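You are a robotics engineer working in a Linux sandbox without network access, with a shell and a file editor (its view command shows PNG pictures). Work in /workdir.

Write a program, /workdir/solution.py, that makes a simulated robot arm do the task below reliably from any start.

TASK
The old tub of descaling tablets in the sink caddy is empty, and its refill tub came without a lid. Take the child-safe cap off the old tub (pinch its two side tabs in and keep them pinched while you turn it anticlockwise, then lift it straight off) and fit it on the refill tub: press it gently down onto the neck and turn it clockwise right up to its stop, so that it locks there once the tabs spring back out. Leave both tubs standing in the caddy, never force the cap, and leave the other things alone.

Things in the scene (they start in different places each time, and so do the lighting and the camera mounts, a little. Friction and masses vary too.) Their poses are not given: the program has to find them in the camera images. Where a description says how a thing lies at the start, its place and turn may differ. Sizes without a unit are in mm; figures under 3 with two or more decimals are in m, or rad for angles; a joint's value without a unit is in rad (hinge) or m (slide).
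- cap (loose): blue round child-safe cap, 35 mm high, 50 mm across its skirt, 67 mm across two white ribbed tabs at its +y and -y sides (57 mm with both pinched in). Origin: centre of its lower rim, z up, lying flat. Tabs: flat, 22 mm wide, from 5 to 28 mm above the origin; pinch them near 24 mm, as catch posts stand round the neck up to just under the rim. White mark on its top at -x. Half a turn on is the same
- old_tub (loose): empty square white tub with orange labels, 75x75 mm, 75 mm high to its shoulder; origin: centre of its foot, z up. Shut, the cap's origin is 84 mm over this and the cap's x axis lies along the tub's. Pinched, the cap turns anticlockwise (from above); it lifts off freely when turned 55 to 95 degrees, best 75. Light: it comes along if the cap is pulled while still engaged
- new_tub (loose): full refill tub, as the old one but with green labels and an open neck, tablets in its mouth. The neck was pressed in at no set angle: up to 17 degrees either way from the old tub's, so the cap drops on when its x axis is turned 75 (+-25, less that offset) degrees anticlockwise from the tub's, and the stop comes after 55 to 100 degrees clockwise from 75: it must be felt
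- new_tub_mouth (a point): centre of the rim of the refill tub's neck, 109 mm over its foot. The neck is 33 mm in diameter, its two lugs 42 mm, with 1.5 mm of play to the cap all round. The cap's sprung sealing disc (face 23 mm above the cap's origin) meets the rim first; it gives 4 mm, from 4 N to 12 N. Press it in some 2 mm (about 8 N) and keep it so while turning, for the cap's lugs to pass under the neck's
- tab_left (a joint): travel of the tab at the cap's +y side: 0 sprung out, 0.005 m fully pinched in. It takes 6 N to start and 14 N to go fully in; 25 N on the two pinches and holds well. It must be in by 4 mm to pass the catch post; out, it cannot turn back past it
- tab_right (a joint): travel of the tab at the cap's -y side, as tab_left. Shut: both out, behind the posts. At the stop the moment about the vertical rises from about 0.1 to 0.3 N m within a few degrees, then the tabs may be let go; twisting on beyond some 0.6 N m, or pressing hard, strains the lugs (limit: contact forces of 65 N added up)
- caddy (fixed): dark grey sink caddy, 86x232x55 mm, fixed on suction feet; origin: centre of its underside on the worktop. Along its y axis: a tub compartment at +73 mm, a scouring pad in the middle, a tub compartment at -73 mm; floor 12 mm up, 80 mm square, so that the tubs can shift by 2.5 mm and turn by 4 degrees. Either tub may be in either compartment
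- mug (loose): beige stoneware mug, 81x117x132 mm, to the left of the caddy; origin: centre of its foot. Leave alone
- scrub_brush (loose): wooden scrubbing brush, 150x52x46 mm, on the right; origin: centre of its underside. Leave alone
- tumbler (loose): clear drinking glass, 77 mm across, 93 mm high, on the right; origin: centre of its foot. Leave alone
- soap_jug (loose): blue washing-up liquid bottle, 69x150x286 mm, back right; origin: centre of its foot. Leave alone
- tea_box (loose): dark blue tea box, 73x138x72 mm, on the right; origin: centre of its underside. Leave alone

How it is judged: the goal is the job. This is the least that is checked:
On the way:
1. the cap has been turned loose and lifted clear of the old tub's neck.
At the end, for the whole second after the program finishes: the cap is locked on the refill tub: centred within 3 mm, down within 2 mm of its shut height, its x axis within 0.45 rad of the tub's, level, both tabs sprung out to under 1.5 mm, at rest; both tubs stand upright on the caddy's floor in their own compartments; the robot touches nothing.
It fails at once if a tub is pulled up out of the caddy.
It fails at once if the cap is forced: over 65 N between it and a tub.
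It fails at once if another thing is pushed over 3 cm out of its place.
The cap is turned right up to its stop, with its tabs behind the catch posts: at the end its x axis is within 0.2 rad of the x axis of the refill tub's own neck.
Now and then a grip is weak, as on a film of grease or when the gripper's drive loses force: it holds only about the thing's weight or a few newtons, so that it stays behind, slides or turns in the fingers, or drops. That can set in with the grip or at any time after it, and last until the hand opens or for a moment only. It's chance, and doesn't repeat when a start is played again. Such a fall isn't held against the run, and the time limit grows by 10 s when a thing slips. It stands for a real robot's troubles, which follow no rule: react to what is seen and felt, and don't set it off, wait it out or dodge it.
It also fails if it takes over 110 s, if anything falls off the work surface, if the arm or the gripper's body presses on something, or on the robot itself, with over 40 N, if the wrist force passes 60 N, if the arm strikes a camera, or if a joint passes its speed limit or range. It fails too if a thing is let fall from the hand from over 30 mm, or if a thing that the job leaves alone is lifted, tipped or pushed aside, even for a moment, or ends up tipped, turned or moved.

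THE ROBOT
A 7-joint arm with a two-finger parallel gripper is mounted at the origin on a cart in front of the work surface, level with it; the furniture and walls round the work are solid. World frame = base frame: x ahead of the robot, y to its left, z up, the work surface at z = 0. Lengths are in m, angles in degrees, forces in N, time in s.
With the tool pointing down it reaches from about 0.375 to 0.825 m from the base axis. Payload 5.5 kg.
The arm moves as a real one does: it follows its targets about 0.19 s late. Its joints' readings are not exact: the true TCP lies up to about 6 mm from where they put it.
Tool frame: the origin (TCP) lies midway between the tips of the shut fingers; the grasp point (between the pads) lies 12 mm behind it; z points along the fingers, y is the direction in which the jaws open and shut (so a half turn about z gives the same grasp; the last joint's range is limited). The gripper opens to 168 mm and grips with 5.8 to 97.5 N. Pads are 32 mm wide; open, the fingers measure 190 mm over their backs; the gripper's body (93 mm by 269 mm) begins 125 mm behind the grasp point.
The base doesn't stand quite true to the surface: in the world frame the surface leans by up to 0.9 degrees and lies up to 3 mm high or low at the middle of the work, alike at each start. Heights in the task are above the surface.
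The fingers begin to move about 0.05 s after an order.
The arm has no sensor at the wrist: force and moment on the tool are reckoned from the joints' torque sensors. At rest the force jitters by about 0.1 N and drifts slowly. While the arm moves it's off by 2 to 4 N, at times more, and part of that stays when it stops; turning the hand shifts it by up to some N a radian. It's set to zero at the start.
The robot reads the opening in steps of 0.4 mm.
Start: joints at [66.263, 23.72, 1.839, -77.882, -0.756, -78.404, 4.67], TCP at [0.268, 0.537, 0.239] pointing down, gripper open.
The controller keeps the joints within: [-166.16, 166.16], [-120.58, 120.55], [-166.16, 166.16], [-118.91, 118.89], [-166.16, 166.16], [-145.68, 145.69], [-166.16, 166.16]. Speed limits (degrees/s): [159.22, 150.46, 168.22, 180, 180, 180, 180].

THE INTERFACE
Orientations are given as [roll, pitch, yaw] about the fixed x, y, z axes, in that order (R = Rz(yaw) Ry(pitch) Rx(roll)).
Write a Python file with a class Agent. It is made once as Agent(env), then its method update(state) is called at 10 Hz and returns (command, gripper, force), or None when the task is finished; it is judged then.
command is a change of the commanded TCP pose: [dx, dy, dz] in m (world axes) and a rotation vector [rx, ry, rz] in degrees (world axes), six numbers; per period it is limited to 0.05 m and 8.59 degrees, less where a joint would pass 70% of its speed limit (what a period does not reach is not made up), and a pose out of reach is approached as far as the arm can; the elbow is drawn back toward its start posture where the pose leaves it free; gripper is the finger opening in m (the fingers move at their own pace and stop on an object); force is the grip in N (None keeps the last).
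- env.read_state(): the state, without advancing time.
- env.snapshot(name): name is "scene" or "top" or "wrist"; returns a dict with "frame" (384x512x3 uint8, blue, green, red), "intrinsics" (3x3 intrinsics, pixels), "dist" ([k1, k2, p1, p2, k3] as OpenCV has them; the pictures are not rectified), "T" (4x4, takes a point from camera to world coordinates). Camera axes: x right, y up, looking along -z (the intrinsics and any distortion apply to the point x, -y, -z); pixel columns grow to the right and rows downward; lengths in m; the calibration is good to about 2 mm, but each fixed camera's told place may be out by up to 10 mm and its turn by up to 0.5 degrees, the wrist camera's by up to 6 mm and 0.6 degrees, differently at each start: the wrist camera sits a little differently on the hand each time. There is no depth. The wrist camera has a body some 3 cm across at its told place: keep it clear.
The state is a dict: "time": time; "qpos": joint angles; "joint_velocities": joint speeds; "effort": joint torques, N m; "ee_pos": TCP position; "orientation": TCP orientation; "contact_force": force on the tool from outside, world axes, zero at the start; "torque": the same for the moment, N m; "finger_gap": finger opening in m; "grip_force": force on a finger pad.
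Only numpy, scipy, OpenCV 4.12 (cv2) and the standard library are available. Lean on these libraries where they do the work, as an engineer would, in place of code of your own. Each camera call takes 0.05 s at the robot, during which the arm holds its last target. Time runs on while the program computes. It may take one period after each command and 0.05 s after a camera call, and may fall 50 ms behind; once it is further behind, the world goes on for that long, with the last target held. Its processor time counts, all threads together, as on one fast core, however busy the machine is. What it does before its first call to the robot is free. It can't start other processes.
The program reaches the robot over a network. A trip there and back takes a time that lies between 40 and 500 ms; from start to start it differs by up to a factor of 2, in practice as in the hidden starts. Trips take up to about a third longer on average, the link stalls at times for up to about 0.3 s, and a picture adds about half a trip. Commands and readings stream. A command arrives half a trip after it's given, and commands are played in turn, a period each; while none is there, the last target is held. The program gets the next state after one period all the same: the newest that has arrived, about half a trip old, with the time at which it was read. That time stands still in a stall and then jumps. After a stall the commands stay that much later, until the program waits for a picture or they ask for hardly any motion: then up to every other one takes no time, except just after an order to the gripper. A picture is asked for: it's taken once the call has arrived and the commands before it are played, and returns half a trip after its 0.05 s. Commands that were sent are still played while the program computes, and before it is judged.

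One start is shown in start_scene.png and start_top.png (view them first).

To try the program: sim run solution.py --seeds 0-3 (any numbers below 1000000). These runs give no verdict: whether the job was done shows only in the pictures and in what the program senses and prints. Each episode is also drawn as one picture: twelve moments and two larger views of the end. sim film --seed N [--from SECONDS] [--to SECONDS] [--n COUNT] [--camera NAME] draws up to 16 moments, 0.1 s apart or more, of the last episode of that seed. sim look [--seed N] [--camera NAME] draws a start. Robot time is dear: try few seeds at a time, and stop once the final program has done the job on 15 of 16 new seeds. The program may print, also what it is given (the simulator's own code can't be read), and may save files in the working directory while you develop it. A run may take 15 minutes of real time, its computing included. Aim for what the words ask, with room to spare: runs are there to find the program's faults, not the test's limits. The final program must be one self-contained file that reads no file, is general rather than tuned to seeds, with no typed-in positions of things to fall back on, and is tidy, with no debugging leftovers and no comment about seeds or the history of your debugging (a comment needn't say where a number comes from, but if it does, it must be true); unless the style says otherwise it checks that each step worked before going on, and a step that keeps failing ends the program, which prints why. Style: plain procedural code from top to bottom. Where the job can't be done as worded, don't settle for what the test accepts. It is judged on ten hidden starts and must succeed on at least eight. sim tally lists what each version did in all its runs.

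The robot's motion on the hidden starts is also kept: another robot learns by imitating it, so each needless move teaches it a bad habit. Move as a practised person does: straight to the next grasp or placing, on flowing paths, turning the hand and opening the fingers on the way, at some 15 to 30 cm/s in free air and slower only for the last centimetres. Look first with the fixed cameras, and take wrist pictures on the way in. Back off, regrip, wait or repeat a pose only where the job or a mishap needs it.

View /workdir/start_scene.png

View /workdir/start_top.png

```bash
cd /workdir; ls -la; sim --help; sim run --help; sim look --help; sim film --help; nproc; python3 -c "import matplotlib; print(1)"
```

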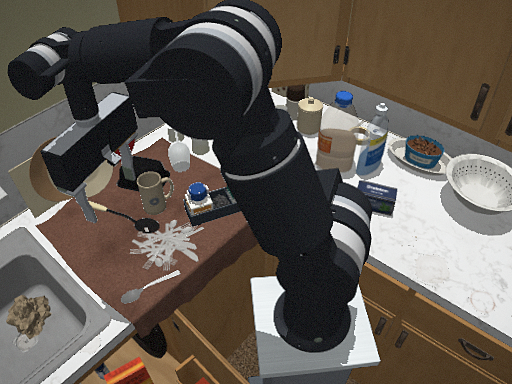

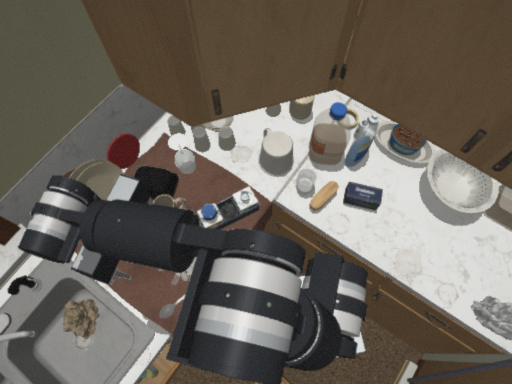

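```text
total 696
drwxr-xr-x  3 agent agent   4096 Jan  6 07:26 .
drwxr-xr-x 23 root  root    4096 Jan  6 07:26 ..
drwxr-xr-x  2 agent agent   4096 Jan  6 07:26 pics
-rw-r--r--  1 agent agent 379053 Jan  1  1970 start_scene.png
-rw-r--r--  1 agent agent 316506 Jan  1  1970 start_top.png
usage: sim [-h] {run,look,film,tally} ...

positional arguments:
  {run,look,film,tally}

options:
  -h, --help            show this help message and exit
usage: sim run [-h] [--seeds SEEDS] [--film] program

positional arguments:
  program

options:
  -h, --help     show this help message and exit
  --seeds SEEDS
  --film
usage: sim look [-h] [--seed SEED] [--camera CAMERA]

options:
  -h, --help       show this help message and exit
  --seed SEED
  --camera CAMERA
usage: sim film [-h] [--seed SEED] [--from START] [--to STOP] [--n N]
                [--camera CAMERA]

options:
  -h, --help       show this help message and exit
  --seed SEED
  --from START
  --to STOP
  --n N
  --camera CAMERA
4
Traceback (most recent call last):
  File "<string>", line 1, in <module>
    import matplotlib; print(1)
    ^^^^^^^^^^^^^^^^^
ModuleNotFoundError: No module named 'matplotlib'
```

```bash
cd /workdir; for s in 0 1 2 3 4 5; do sim look --seed $s --camera top; done; sim look --seed 0 --camera wrist; sim look --seed 0; ls pics
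cat > probe.py <<'E'
import numpy as np, cv2, pickle, os, time
np.set_printoptions(precision=4, suppress=True)
class Agent:
    def __init__(s, env):
        s.env=env
        st=env.read_state(); print(st)
        d={'st':st}
        for n in ['top','scene','wrist']:
            p=env.snapshot(n); d[n]=p
            print(n,p['intrinsics'],p['dist'],p['T'],env.read_state()['time'], p.keys())
        k=len([f for f in os.listdir('.') if f.startswith('probe_')])
        pickle.dump(d,open('probe_%d.pkl'%k,'wb'))
    def update(s,st):
        print(st['time'])
        return None
E
sim run probe.py --seeds 0; ls
```

```text
picture: /workdir/pics/look_1.png
picture: /workdir/pics/look_2.png
picture: /workdir/pics/look_3.png
picture: /workdir/pics/look_4.png
picture: /workdir/pics/look_5.png
picture: /workdir/pics/look_6.png
picture: /workdir/pics/look_7.png
picture: /workdir/pics/look_8.png
look_1.png
look_2.png
look_3.png
look_4.png
look_5.png
look_6.png
look_7.png
look_8.png
seed 0: ran (3.0 s)
  peaks (forces smoothed over 0.04 s; joint_speed as a share of its limit): {'wrist_N': 0.03, 'joint_speed': 0.0}
  printed:
    {'time': 0.0, 'qpos': array([ 66.2614,  23.7524,   1.8436, -77.9078,  -0.7521, -78.4059,
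             4.6713]), 'joint_velocities': array([-0.0522, -0.0209, -0.0521,  0.0221,  0.0191,  0.0744,  0.0058]), 'effort': array([  0.4245, -70.2207,  -3.4143,  29.0283,  -2.1179,   0.0006,
             0.0554]), 'ee_pos': array([0.2682, 0.5364, 0.238 ]), 'orientation': array([-179.9986,    0.0545,   63.4295]), 'contact_force': array([0., 0., 0.]), 'torque': array([-0.0017, -0.0011, -0.0026]), 'grip_force': 0.0, 'finger_gap': 0.167504}
    top [[353.7187   0.     260.8173]
     [  0.     353.7187 193.2498]
     [  0.       0.       1.    ]] [-0.0942  0.      0.      0.      0.    ] [[-0.1911  0.9054 -0.3791 -0.0507]
     [-0.9816 -0.1739  0.0795  0.2358]
     [ 0.006   0.3873  0.9219  1.3072]
     [ 0.      0.      0.      1.    ]] 0.4 dict_keys(['frame', 'intrinsics', 'dist', 'T'])
    scene [[423.1044   0.     261.9971]
     [  0.     423.1044 189.7064]
     [  0.       0.       1.    ]] [-0.1574  0.      0.      0.      0.    ] [[-0.1091  0.6837 -0.7215 -0.5803]
     [-0.9938 -0.0907  0.0643  0.1887]
     [-0.0214  0.7241  0.6894  1.0389]
     [ 0.      0.      0.      1.    ]] 0.9667 dict_keys(['frame', 'intrinsics', 'dist', 'T'])
    wrist [[299.4662   0.     254.5871]
     [  0.     299.4662 191.684 ]
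     [  0.       0.       1.    ]] [-0.0717  0.      0.      0.      0.    ] [[ 0.8938  0.4397  0.0884  0.3032]
     [-0.4485  0.8764  0.1752  0.5961]
     [-0.0004 -0.1962  0.9806  0.4758]
     [ 0.      0.      0.      1.    ]] 1.5333 dict_keys(['frame', 'intrinsics', 'dist', 'T'])
    1.5333
1 run
pics
probe.py
probe_0.pkl
start_scene.png
start_top.png
```

```bash
cd /workdir; python3 -c "
import cv2,numpy as np
im=[cv2.imread('pics/look_%d.png'%i) for i in range(1,9)]
print([i.shape for i in im])
cv2.imwrite('m.png',np.vstack([np.hstack(im[0:3]),np.hstack(im[3:6]),np.hstack([im[6],im[7],im[7]*0])]))
c=[cv2.resize(i[140:270,160:310],None,fx=3.5,fy=3.5,interpolation=cv2.INTER_CUBIC) for i in im[:6]]
cv2.imwrite('m2.png',np.vstack([np.hstack(c[0:3]),np.hstack(c[3:6])]))
"
```

View /workdir/m.png

View /workdir/m2.png

```text
[(384, 512, 3), (384, 512, 3), (384, 512, 3), (384, 512, 3), (384, 512, 3), (384, 512, 3), (384, 512, 3), (384, 512, 3)]
```

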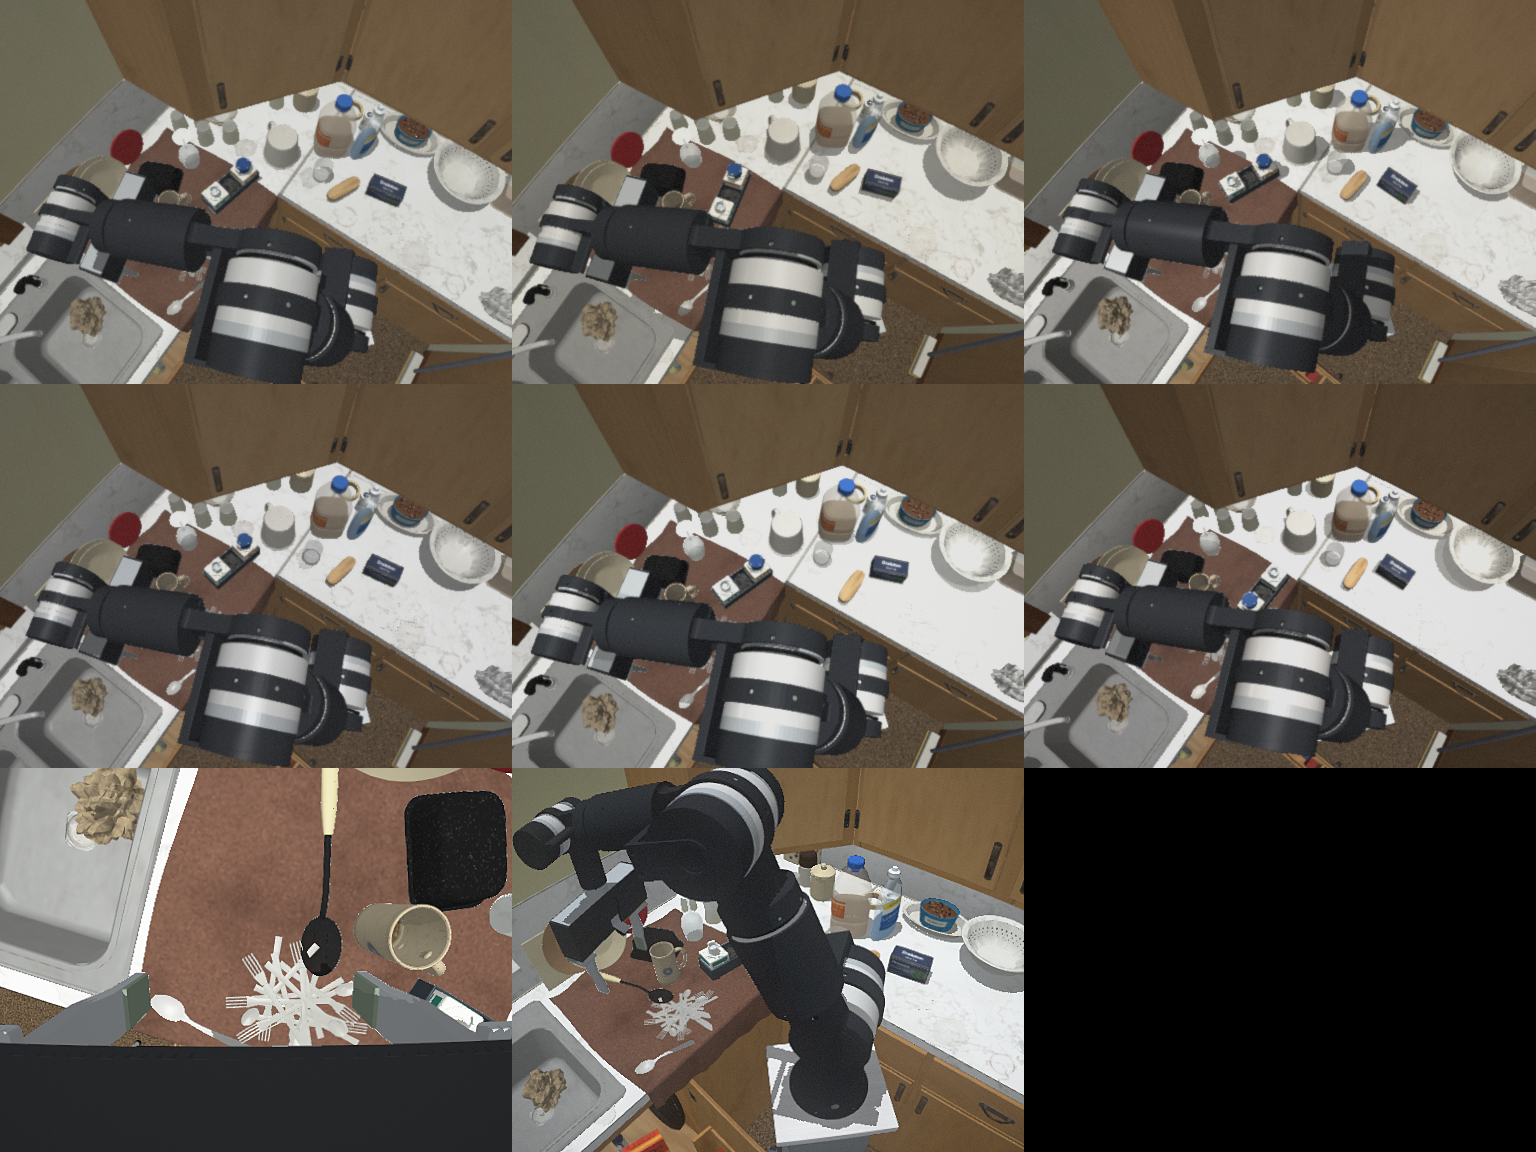

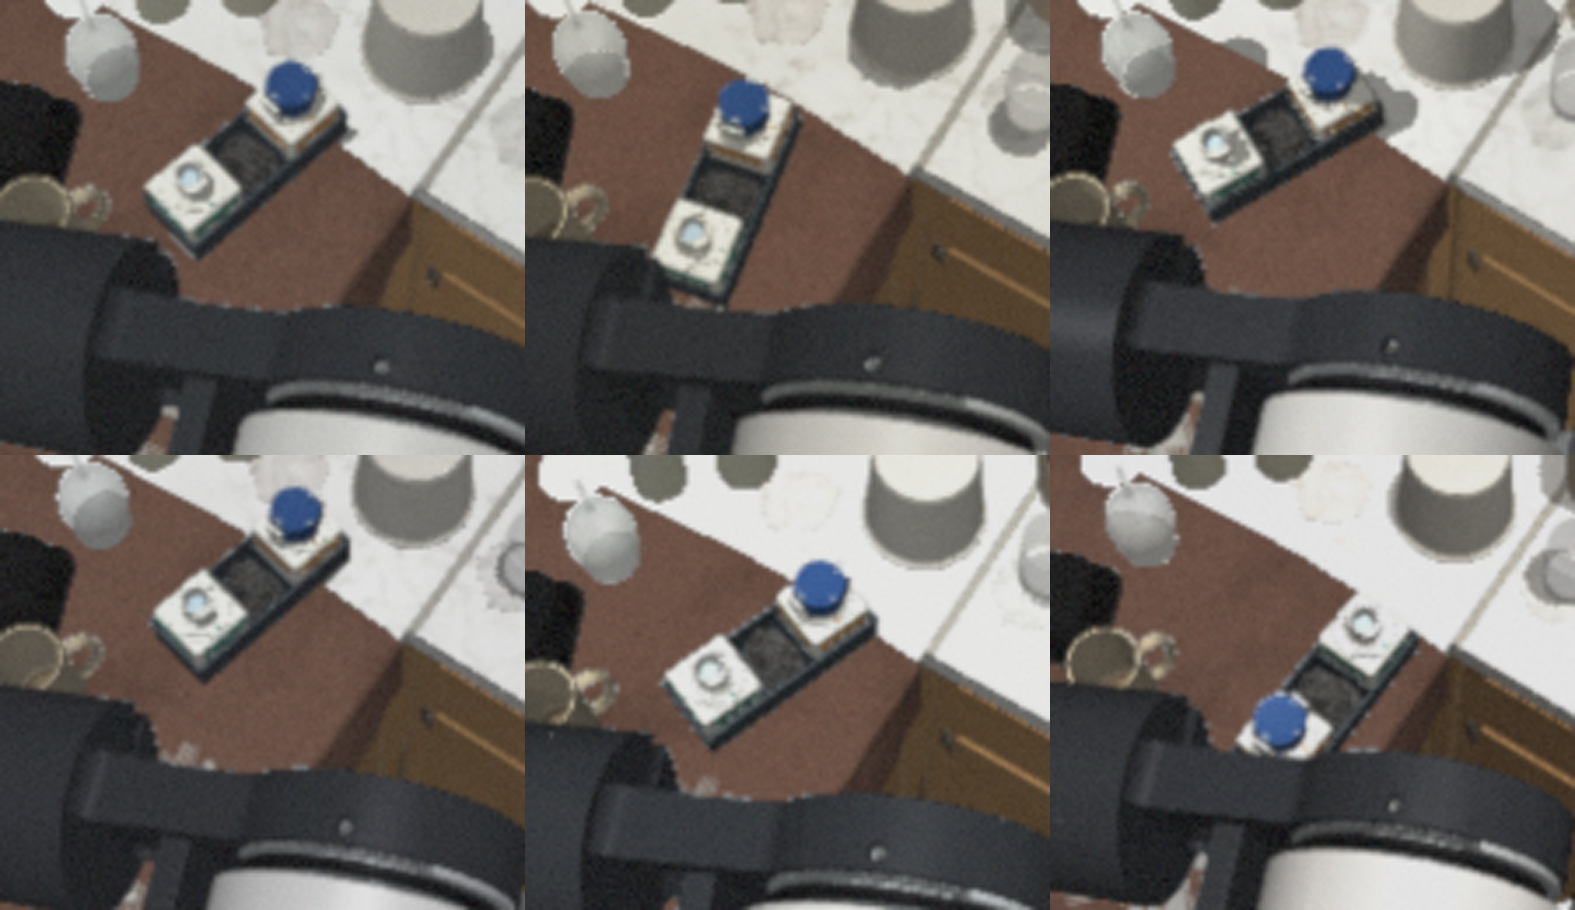

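```bash
cd /workdir; mkdir -p looks; for s in $(seq 0 35); do p=$(sim look --seed $s --camera top | awk '{print $2}'); cp $p looks/top_$s.png; p=$(sim look --seed $s --camera scene | awk '{print $2}'); cp $p looks/scene_$s.png; done; python3 -c "
import cv2,numpy as np
for n,(a,b,c_,d) in (('top',(130,270,160,310)),('scene',(130,270,140,290))):
  im=[cv2.imread('looks/%s_%d.png'%(n,i)) for i in range(36)]
  c=[cv2.resize(i[a:b,c_:d],None,fx=1.7,fy=1.7,interpolation=cv2.INTER_CUBIC) for i in im]
  cv2.imwrite('m_%s.png'%n,np.vstack([np.hstack(c[k*6:k*6+6]) for k in range(6)]))
"
```

View /workdir/m_top.png

View /workdir/m_scene.png

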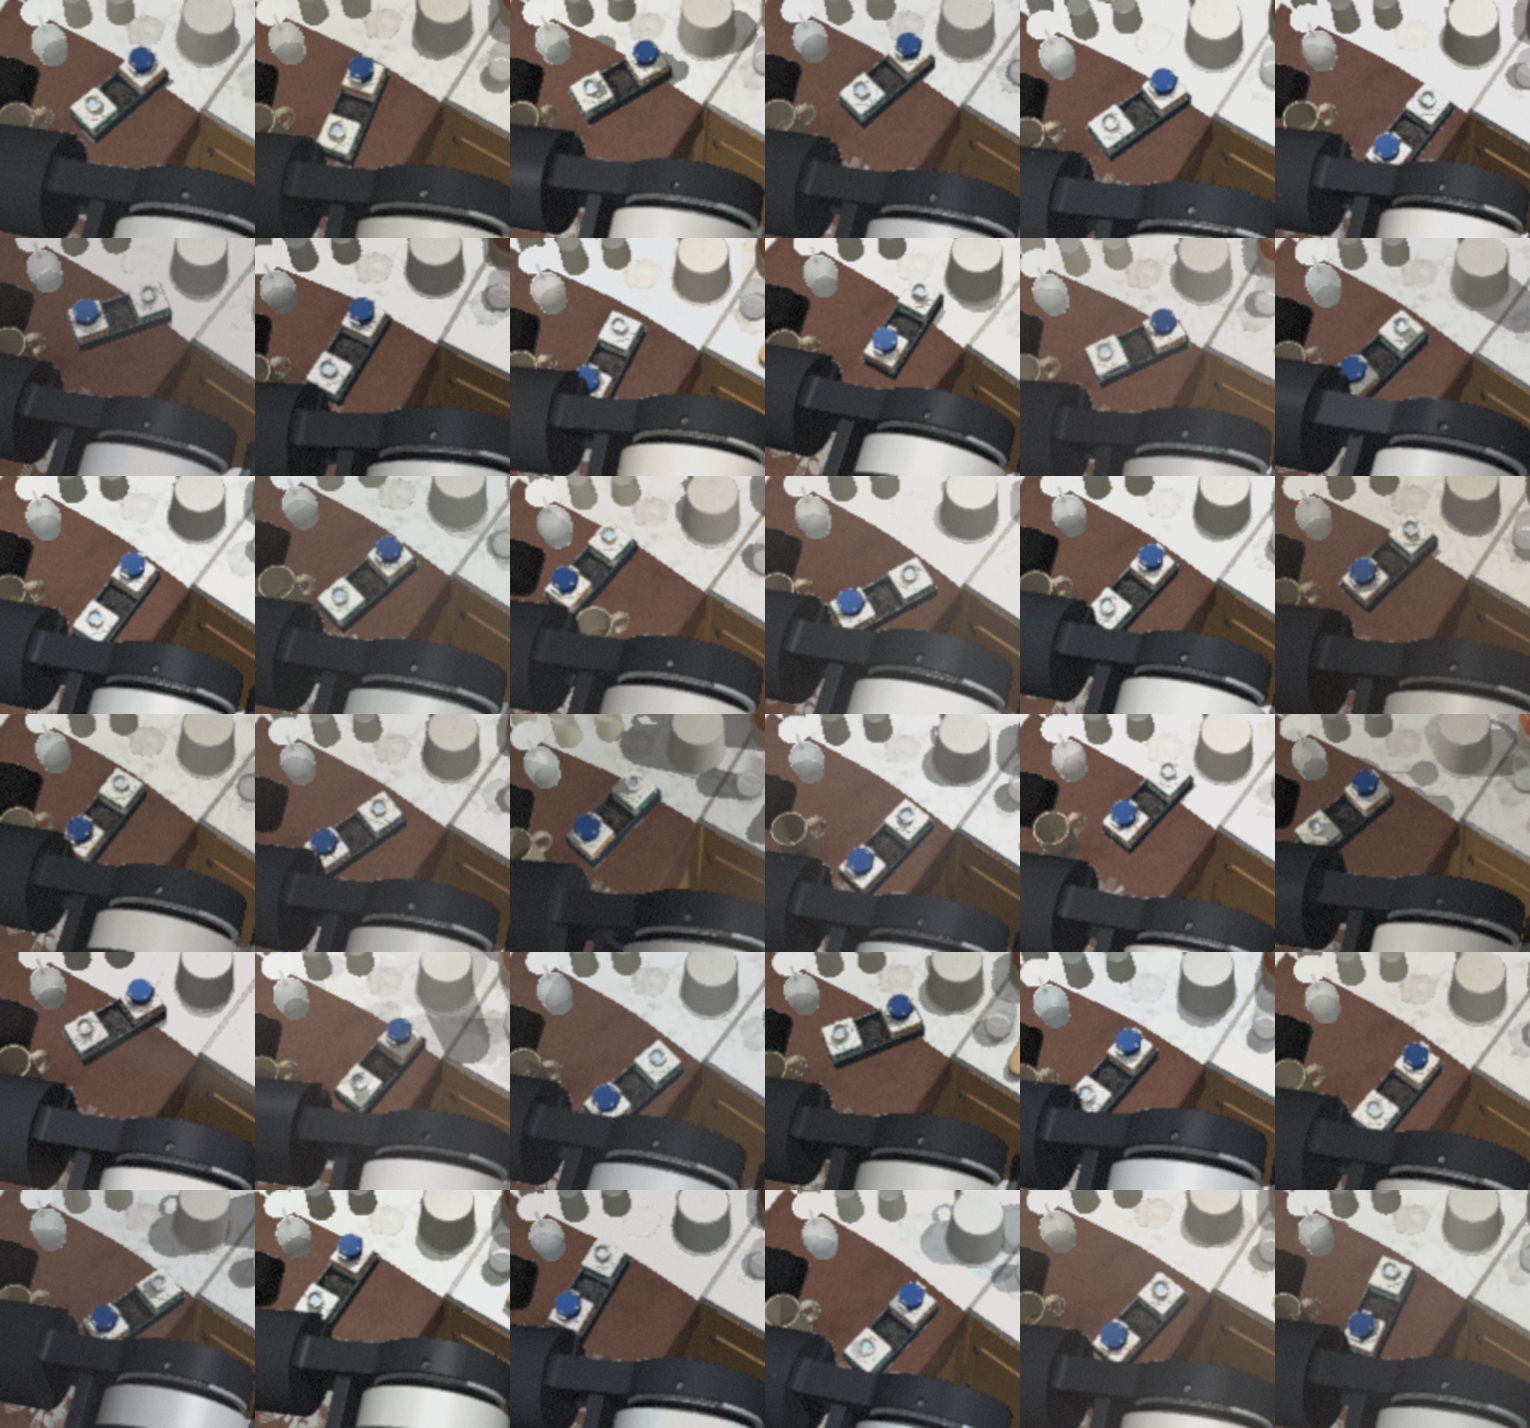

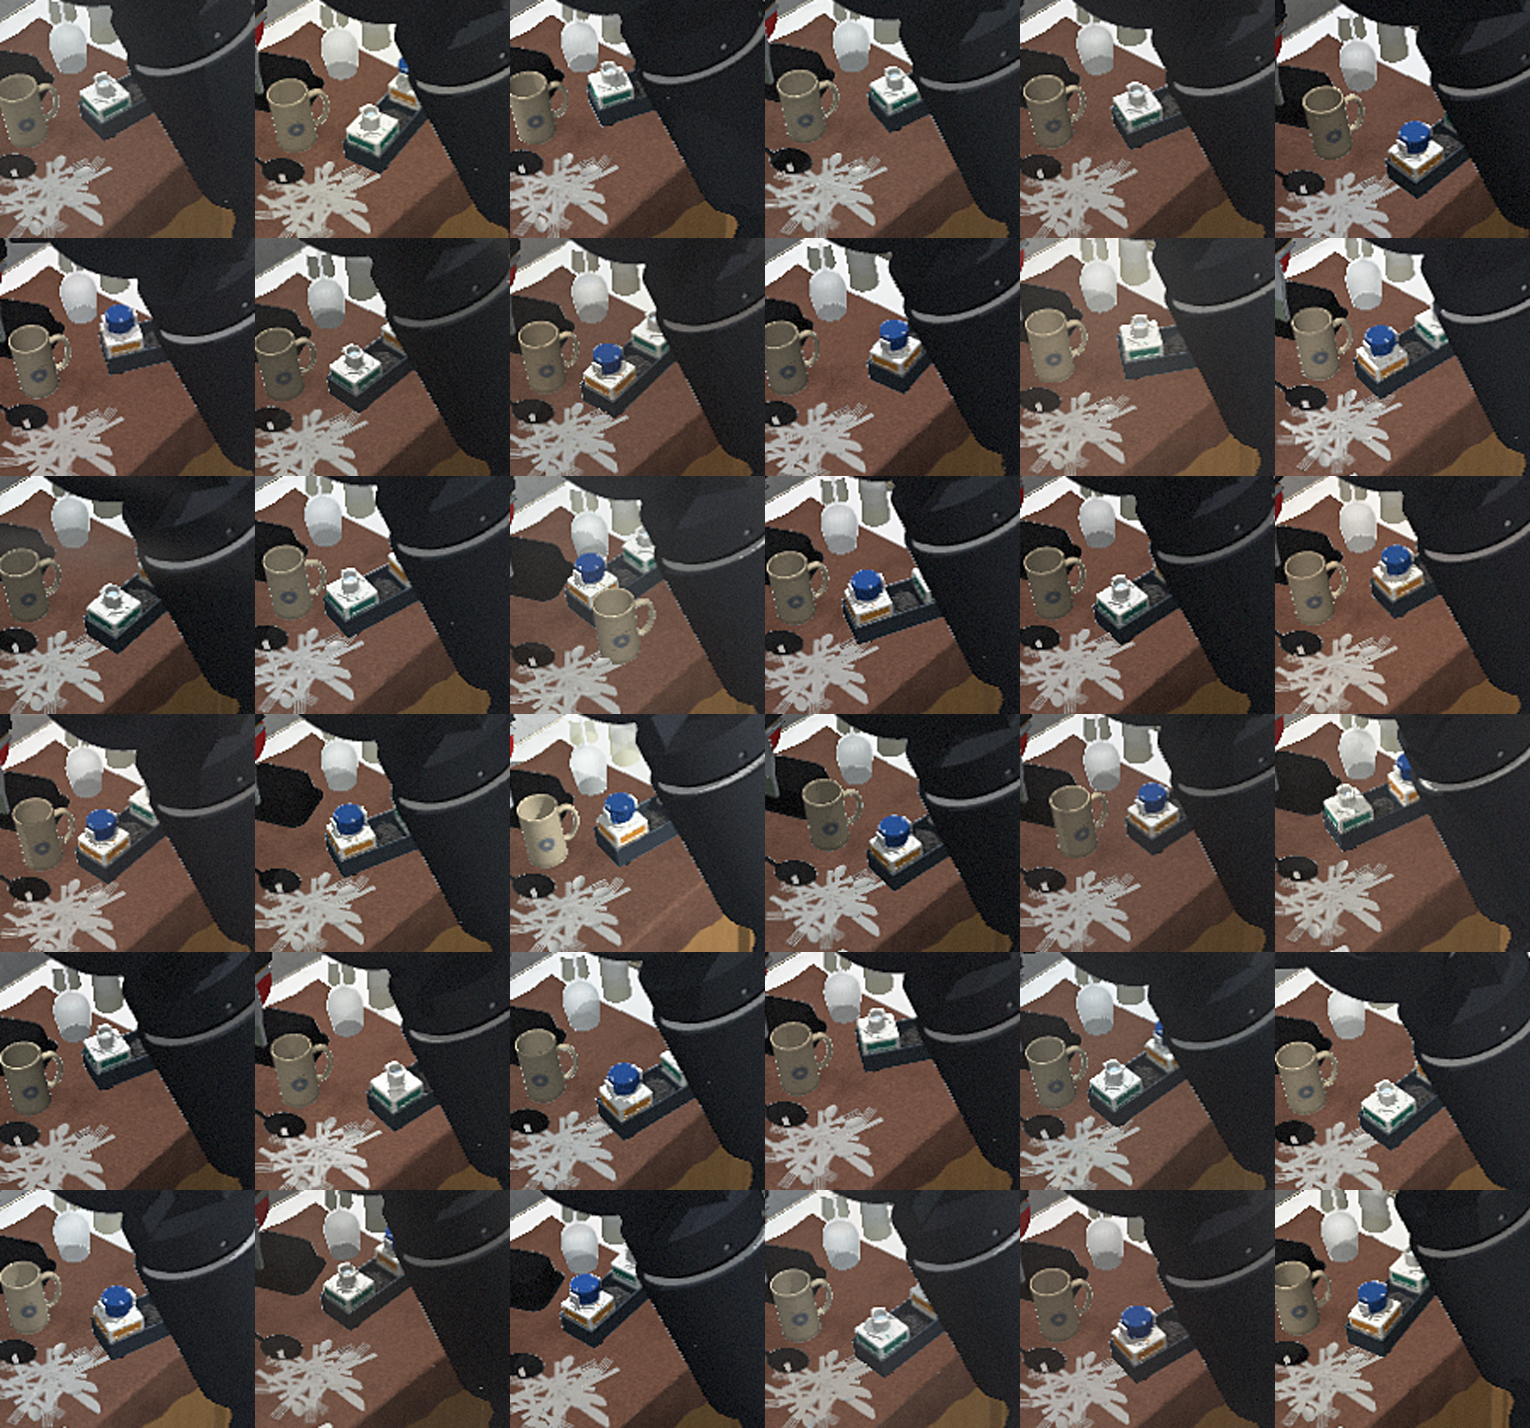

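```bash
cd /workdir; mkdir -p data; cat > lib.py <<'E'
import numpy as np, cv2
from scipy.spatial.transform import Rotation as Rot
F=np.diag([1.,-1,-1])
def project(p,P):
    T=p['T']; c=(np.atleast_2d(P)-T[:3,3])@T[:3,:3]@F
    return cv2.projectPoints(c,np.zeros(3),np.zeros(3),p['intrinsics'],np.asarray(p['dist'],float))[0][:,0]
def onplane(p,uv,z):
    n=cv2.undistortPoints(np.asarray(uv,float).reshape(-1,1,2),p['intrinsics'],np.asarray(p['dist'],float))[:,0]
    d=np.c_[n,np.ones(len(n))]@F@p['T'][:3,:3].T; o=p['T'][:3,3]
    return o+d*((z-o[2])/d[:,2])[:,None]
def hand(st):
    T=np.eye(4);T[:3,:3]=Rot.from_euler('xyz',st['orientation'],degrees=True).as_matrix();T[:3,3]=st['ee_pos'];return T
E
python3 -c "
from lib import *
import pickle
np.set_printoptions(precision=4,suppress=True)
d=pickle.load(open('probe_0.pkl','rb'))
print(onplane(d['top'],[(243.3,164.5),(215.5,191)],0.125))
print(np.linalg.inv(hand(d['st']))@d['wrist']['T'])
print(onplane(d['top'],[(344,102),(200,120),(160,180),(280,140)],0.125))
"
```

```text
[[0.5628 0.1761 0.125 ]
 [0.4753 0.2941 0.125 ]]
[[-0.0013  0.9807  0.1953  0.0688]
 [ 1.      0.0012  0.0006  0.0046]
 [ 0.0004  0.1953 -0.9807 -0.2379]
 [ 0.      0.      0.      1.    ]]
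[[ 0.7717 -0.2814  0.125 ]
 [ 0.793   0.3119  0.125 ]
 [ 0.5582  0.4906  0.125 ]
 [ 0.6415  0.0179  0.125 ]]
```

```bash
cd /workdir; cat > probe.py <<'E'
import numpy as np, cv2, pickle
from scipy.spatial.transform import Rotation as Rot
np.set_printoptions(precision=4, suppress=True)
class Agent:
    def __init__(s, env):
        s.env=env; s.st=env.read_state(); s.p=np.array(s.st['ee_pos']); s.yaw=s.st['orientation'][2]; s.g=0.168
        s.log=[]; s.pics=[]; s.gen=s.job()
    def move(s,p,yaw,g=None,v=0.2):
        if g is not None: s.g=g
        d=np.array(p)-s.p; dy=yaw-s.yaw
        n=int(max(np.linalg.norm(d)/v,abs(dy)/50,0.3)*15)+1
        u=np.linspace(0,1,n+1); u=u*u*(3-2*u)
        for k in np.diff(u):
            s.p=s.p+d*k; s.yaw+=dy*k
            yield np.r_[d*k,0,0,dy*k]
    def wait(s,n):
        for i in range(n): yield np.zeros(6)
    def snap(s):
        p=s.env.snapshot('wrist'); p['st']=s.env.read_state(); s.pics.append(p); print(len(s.pics)-1,p['st']['time'],s.p,s.yaw,p['st']['ee_pos'],p['st']['orientation'],p['st']['qpos'],p['st']['contact_force'],p['st']['torque'])
    def job(s):
        c=np.array([0.5628,0.1761]); n=np.array([0.4753,0.2941])
        for xy,z,yaw in [(n,0.22,37),((c+n)/2,0.19,37),(c,0.16,37),(c,0.16,112),((c+n)/2,0.15,112),(n,0.15,112),(n,0.15,37)]:
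            yield from s.move([*xy,z],yaw,0.09)
            s.snap()
            yield from s.wait(3)
            s.snap()
        pickle.dump((s.pics,s.log),open('data/p0.pkl','wb'))
    def update(s,st):
        s.st=st
        c=next(s.gen,None)
        s.log.append((st,s.p.copy(),s.yaw))
        return None if c is None else (c,s.g,25)
E
sim run probe.py --seeds 0; python3 -c "
import pickle,cv2,numpy as np
P,_=pickle.load(open('data/p0.pkl','rb'))
im=[p['frame'] for p in P[1::2]]+[P[0]['frame'],P[6]['frame']]
cv2.imwrite('m.png',np.vstack([np.hstack(im[k*3:k*3+3]) for k in range(3)]))"
```

View /workdir/m.png

```text
seed 0: stopped at 6.77 s: the arm or the gripper's body pressed on something with over 40 N (gripper body/arm wrist3 on corner_cabinet_c0) (6.77 s)
  peaks (forces smoothed over 0.04 s; joint_speed as a share of its limit): {'wrist_N': 41.45, 'joint_speed': 0.11}
  printed:
    0 2.8 [0.4753 0.2941 0.22  ] 37.00000000000001 [0.4754 0.2934 0.2206] [-179.9832    0.0006   36.8359] [ 41.826   21.7904  -7.9908 -84.2036   3.0914 -74.2212  -3.2778] [ 1.029   0.0173 -1.8927] [-0.0621 -0.1911 -0.0393]
    1 3.6667 [0.4753 0.2941 0.22  ] 37.00000000000001 [0.4767 0.2952 0.22  ] [179.9956  -0.0153  37.0472] [ 41.2447  21.7819  -7.0642 -84.1894   2.7147 -74.1801  -3.1067] [ 0.9183 -0.4349 -1.4813] [-0.1468 -0.1742 -0.0209]
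    2 4.8333 [0.5191 0.2351 0.19  ] 37.00000000000001 [0.5189 0.2346 0.1906] [179.9484   0.0842  36.7977] [ 33.6111  23.9564  -6.9343 -85.3326   2.904  -70.964  -10.4802] [-0.0252 -0.0725 -0.7009] [0.0109 0.0127 0.0048]
    3 5.6917 [0.5191 0.2351 0.19  ] 37.00000000000001 [0.5185 0.2359 0.1891] [-179.897     0.1176   37.0371] [ 33.1624  23.9154  -6.2681 -85.5107   2.7721 -70.855  -10.5241] [ 0.1702 -0.8744 -0.854 ] [-0.1813 -0.0542  0.0105]
seed 0 drawn, picture: /workdir/pics/film_2_0.png
1 run
Traceback (most recent call last):
  File "<string>", line 3, in <module>
    P,_=pickle.load(open('data/p0.pkl','rb'))
                    ~~~~^^^^^^^^^^^^^^^^^^^^
FileNotFoundError: [Errno 2] No such file or directory: 'data/p0.pkl'
```

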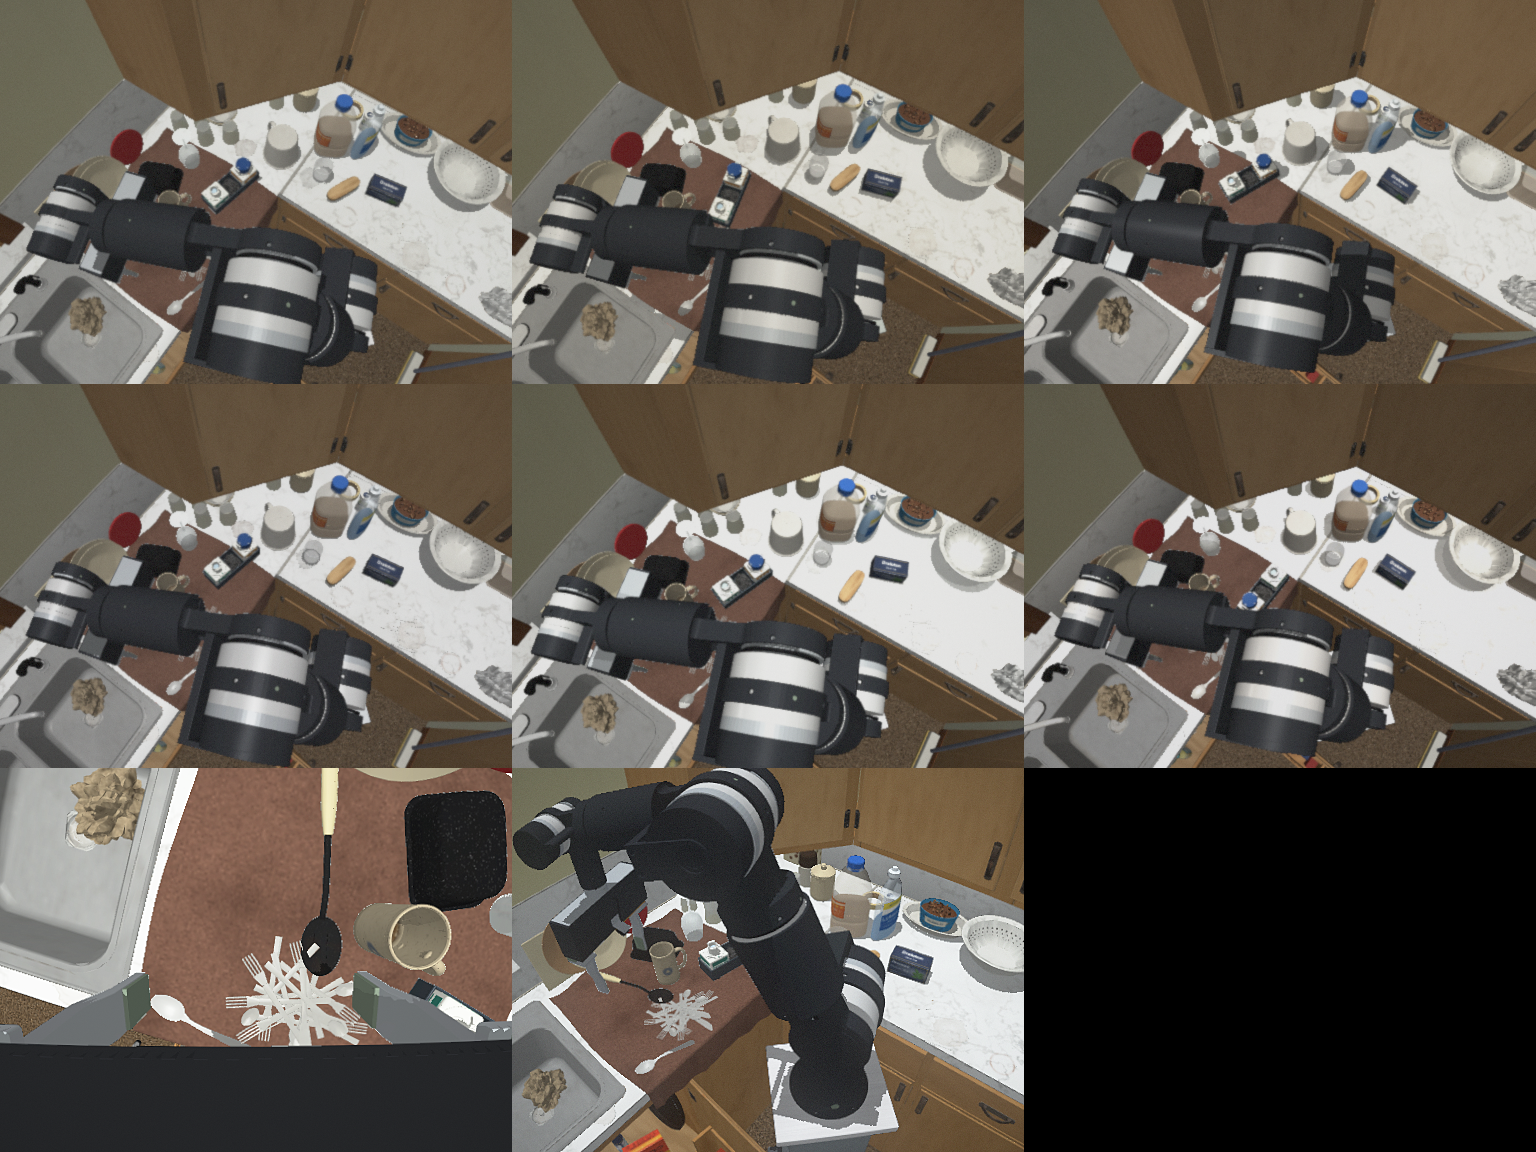

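View /workdir/pics/film_2_0.png

```bash
cd /workdir; sim film --seed 0 --from 6.6 --to 6.8 --n 1 --camera top;  sim film --seed 0 --from 6.6 --to 6.8 --n 1 --camera scene; sim film --seed 0 --from 2.5 --to 6.8 --n 4 --camera wrist; sim film --seed 0 --camera foo
```

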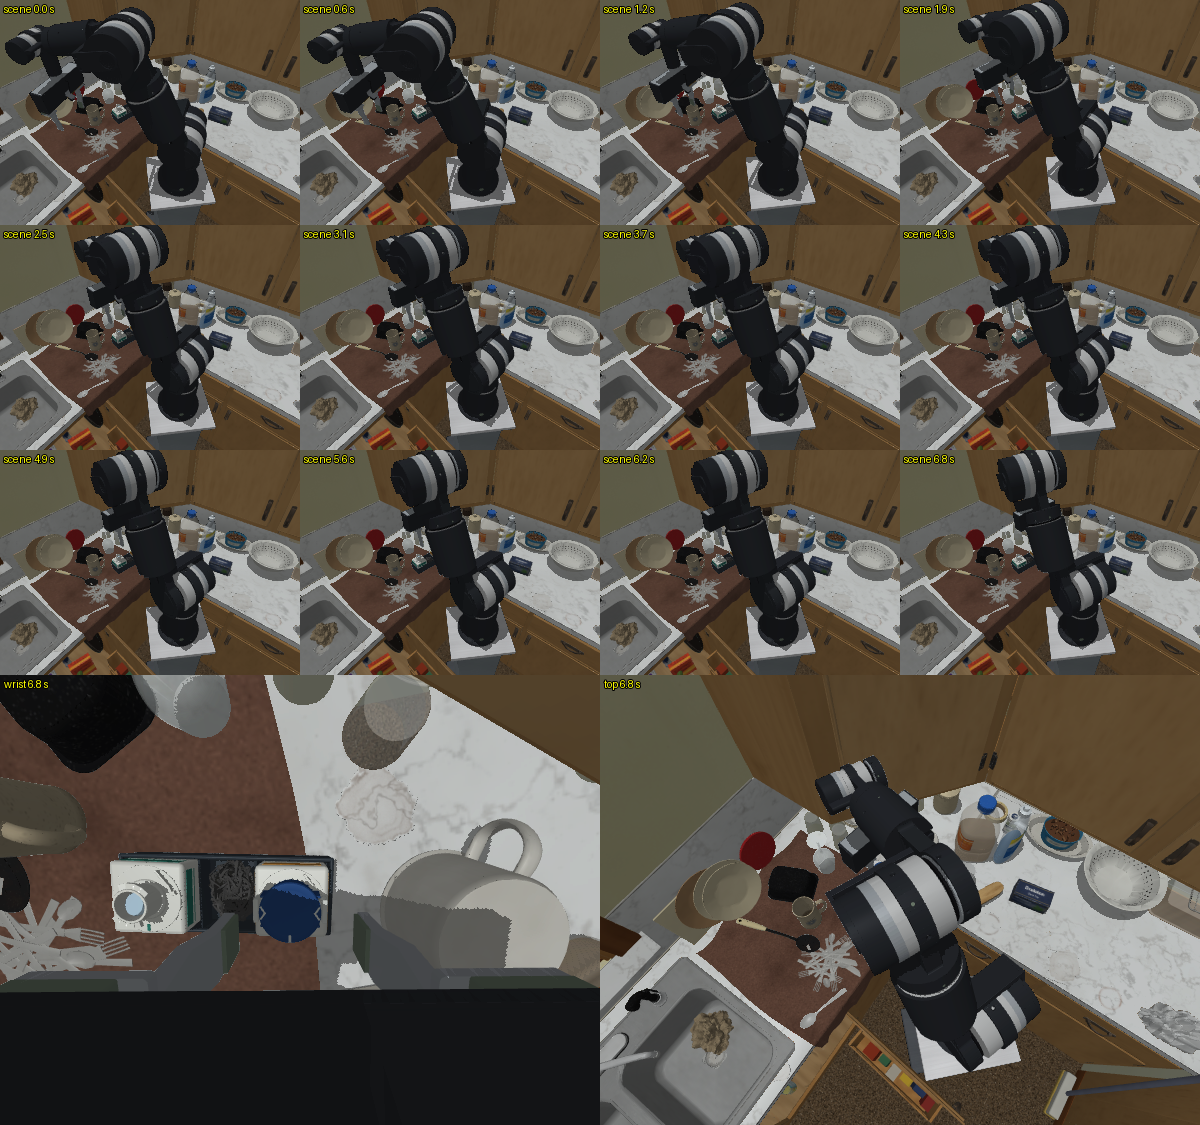

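```text
picture: /workdir/pics/part_0_0.png
picture: /workdir/pics/part_1_0.png
picture: /workdir/pics/part_2_0.png
refused: cameras: scene, top, wrist
```

```bash
cd /workdir; python3 -c "
import cv2
for i in range(3): print(cv2.imread('pics/part_%d_0.png'%i).shape)
cv2.imwrite('a.png',cv2.resize(cv2.imread('looks/top_0.png'),None,fx=3,fy=3,interpolation=cv2.INTER_CUBIC))
cv2.imwrite('b.png',cv2.resize(cv2.imread('looks/scene_0.png'),None,fx=3,fy=3,interpolation=cv2.INTER_CUBIC))
"
```

View /workdir/pics/part_0_0.png

View /workdir/a.png

View /workdir/b.png

```text
(450, 1200, 3)
(450, 1200, 3)
(900, 1200, 3)
```

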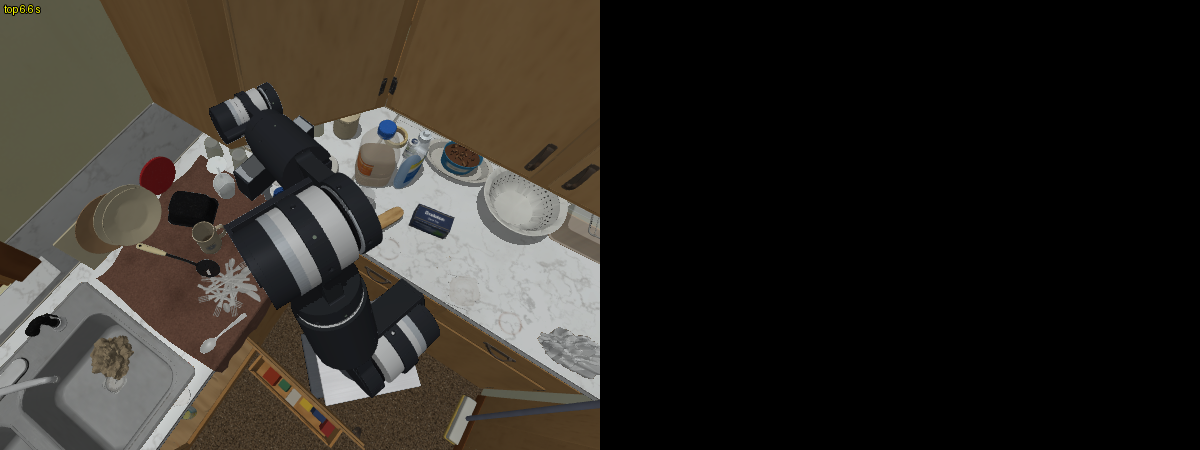

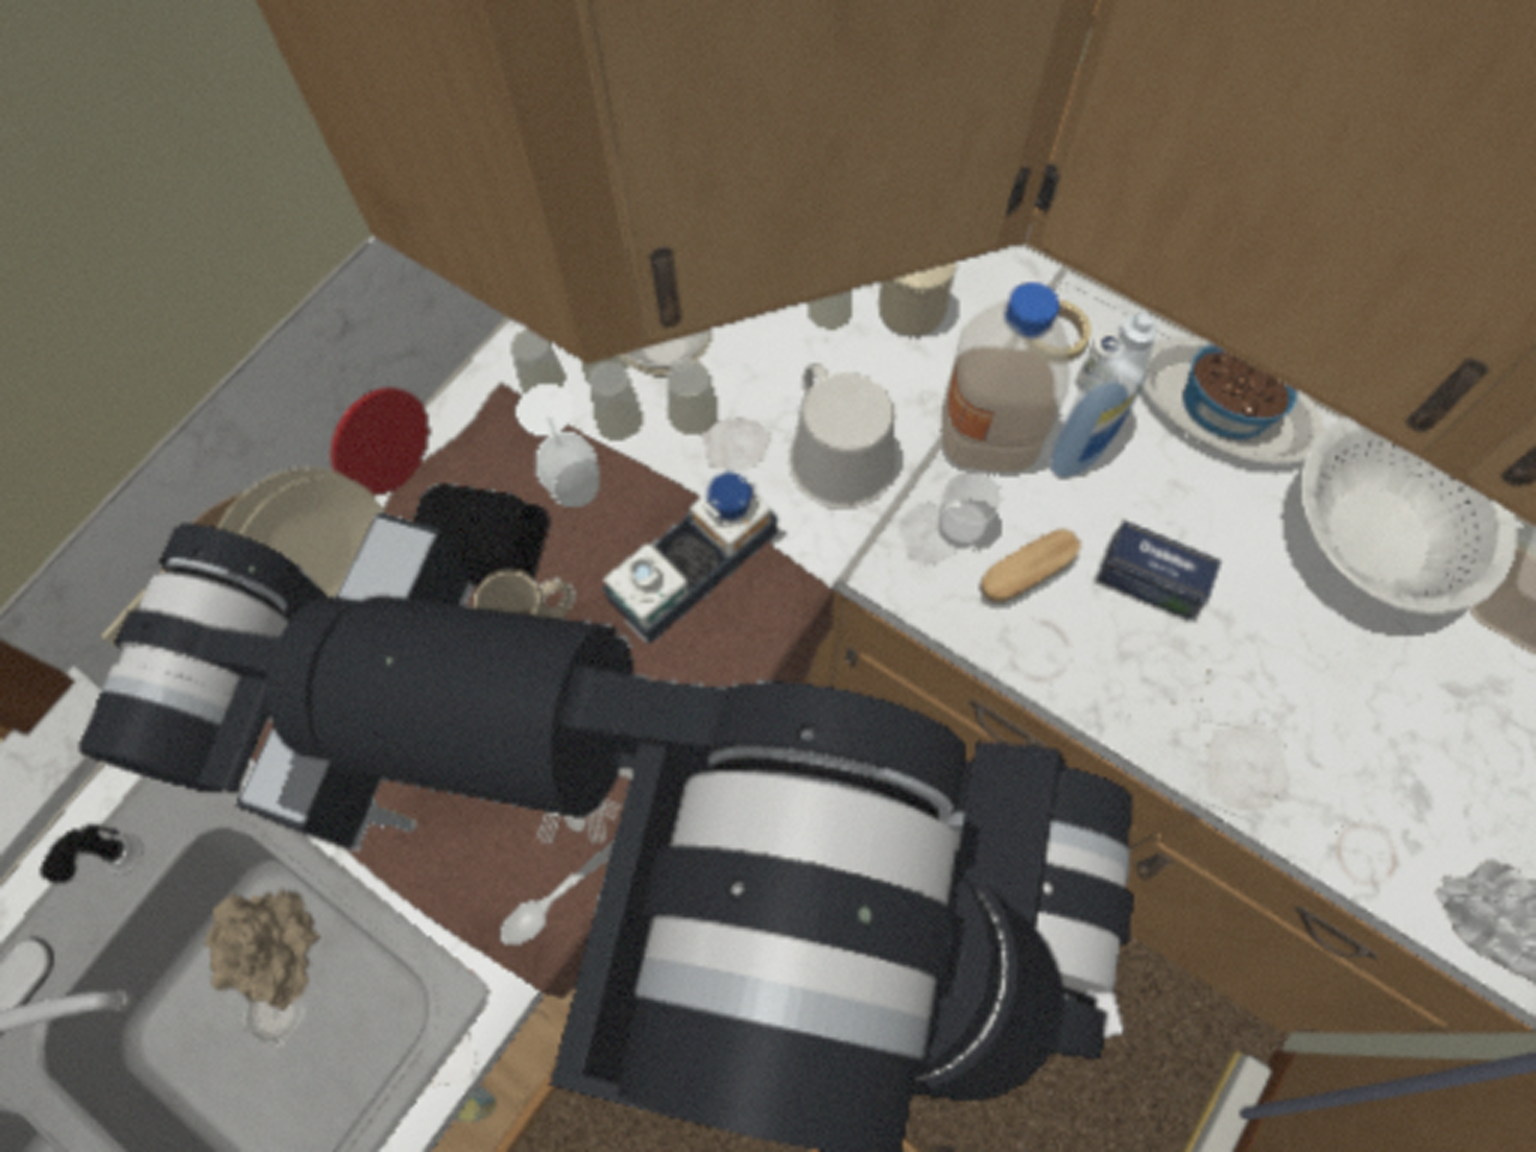

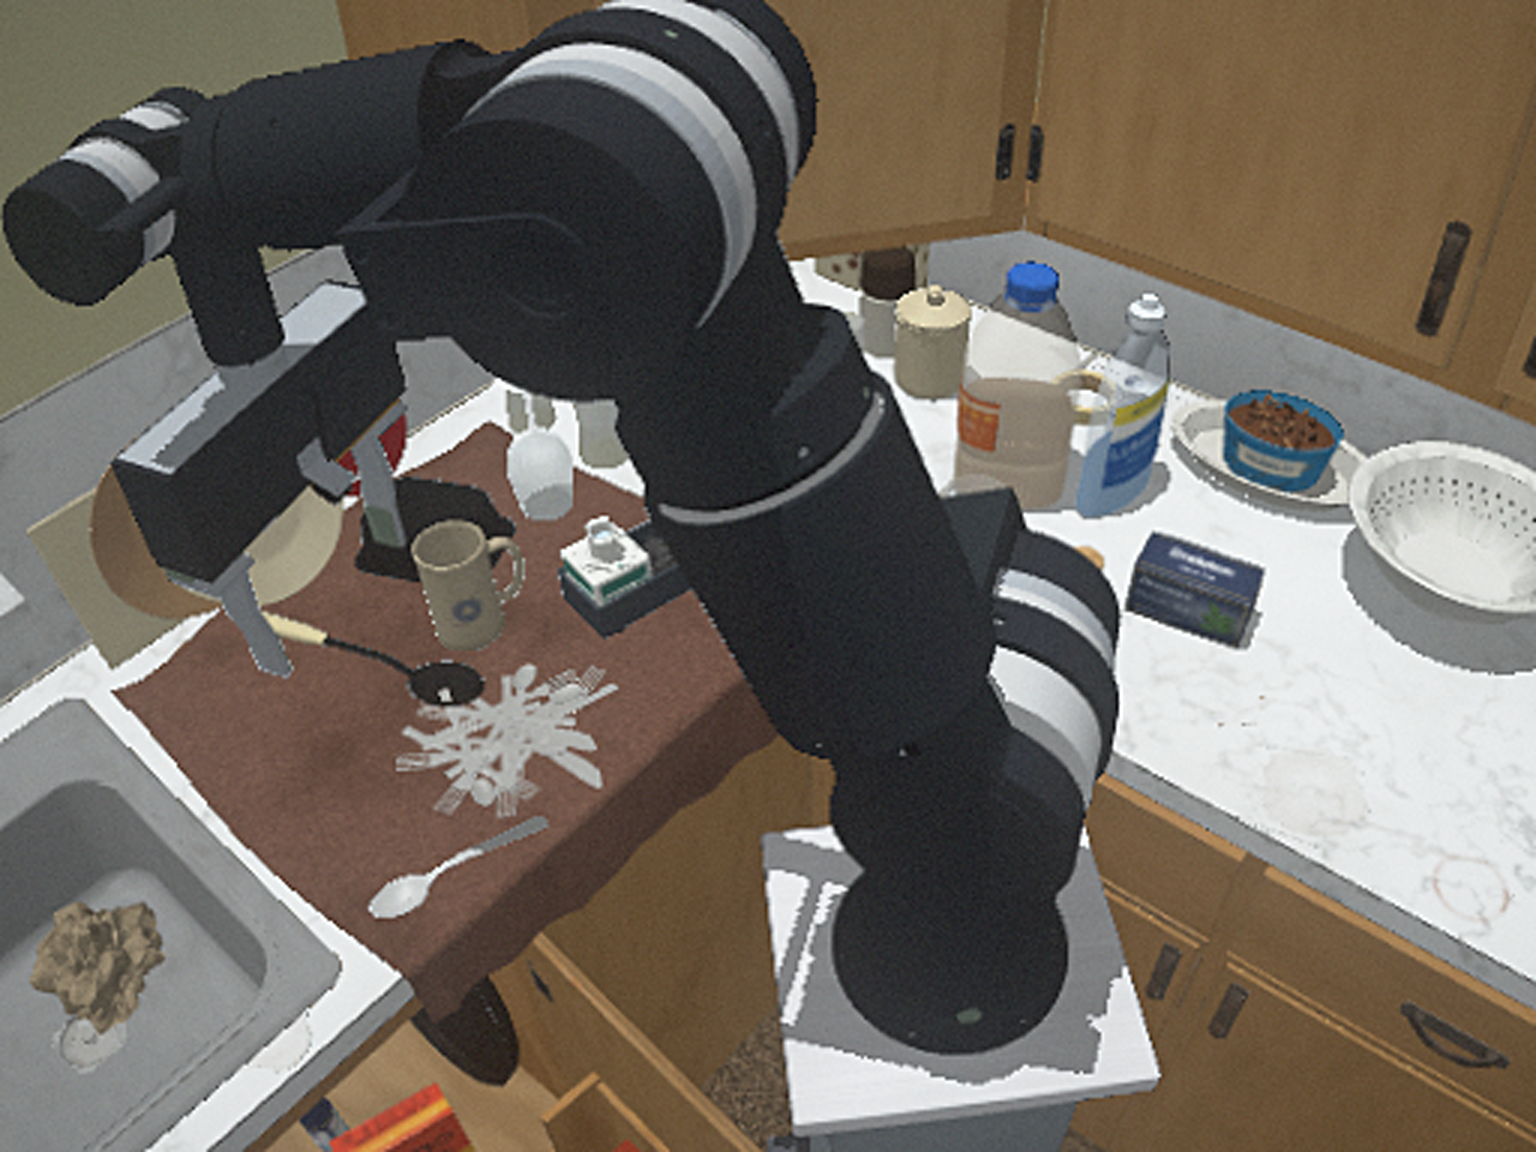

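```bash
cd /workdir; cat > t.py <<'E'
from lib import *
import pickle
from scipy.optimize import least_squares
np.set_printoptions(precision=4,suppress=True)
d=pickle.load(open('probe_0.pkl','rb'))
def tri(a,b):
    a=(np.array(a)+.5)/3-.5;b=(np.array(b)+.5)/3-.5
    r=least_squares(lambda P:np.r_[project(d['top'],P)[0]-a,project(d['scene'],P)[0]-b],[.5,0,.4]);return r.x,r.fun
A,f=tri((1025,243),(1025,230));print(A,f)
print('hinge',tri((1047,188),(1035,153)))
print('handle',tri((1447,397),(1442,280)))
print('jugcap',tri((1033,303),(1032,277)))
print(onplane(d['top'],np.array([(587,362),(372,238),(1536,490),(666,325)])/3,A[2]))
print('wrist end',tri((150,755),(62,238)))
print('mug', tri((507,595),(450,545)))
E
python3 t.py
```

```text
[ 0.7469 -0.2266  0.2965] [ 0.4597 -0.1116 -0.4519  0.1418]
hinge (array([ 0.7358, -0.2259,  0.4019]), array([ 0.3588, -0.088 , -0.3628,  0.1211]))
handle (array([ 0.3834, -0.545 ,  0.4269]), array([-0.1291,  0.0259,  0.123 , -0.053 ]))
jugcap (array([ 0.6726, -0.2184,  0.2758]), array([ 0.315 , -0.0754, -0.3039,  0.0935]))
[[ 0.6708  0.3157  0.2965]
 [ 0.9063  0.5563  0.2965]
 [ 0.3118 -0.7164  0.2965]
 [ 0.7041  0.2198  0.2965]]
wrist end (array([0.1664, 0.5878, 0.6804]), array([ 0.9322, -0.2881, -1.0887, -0.0856]))
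mug (array([0.4906, 0.4698, 0.1017]), array([-0.0158,  0.0043,  0.0149, -0.0015]))
```

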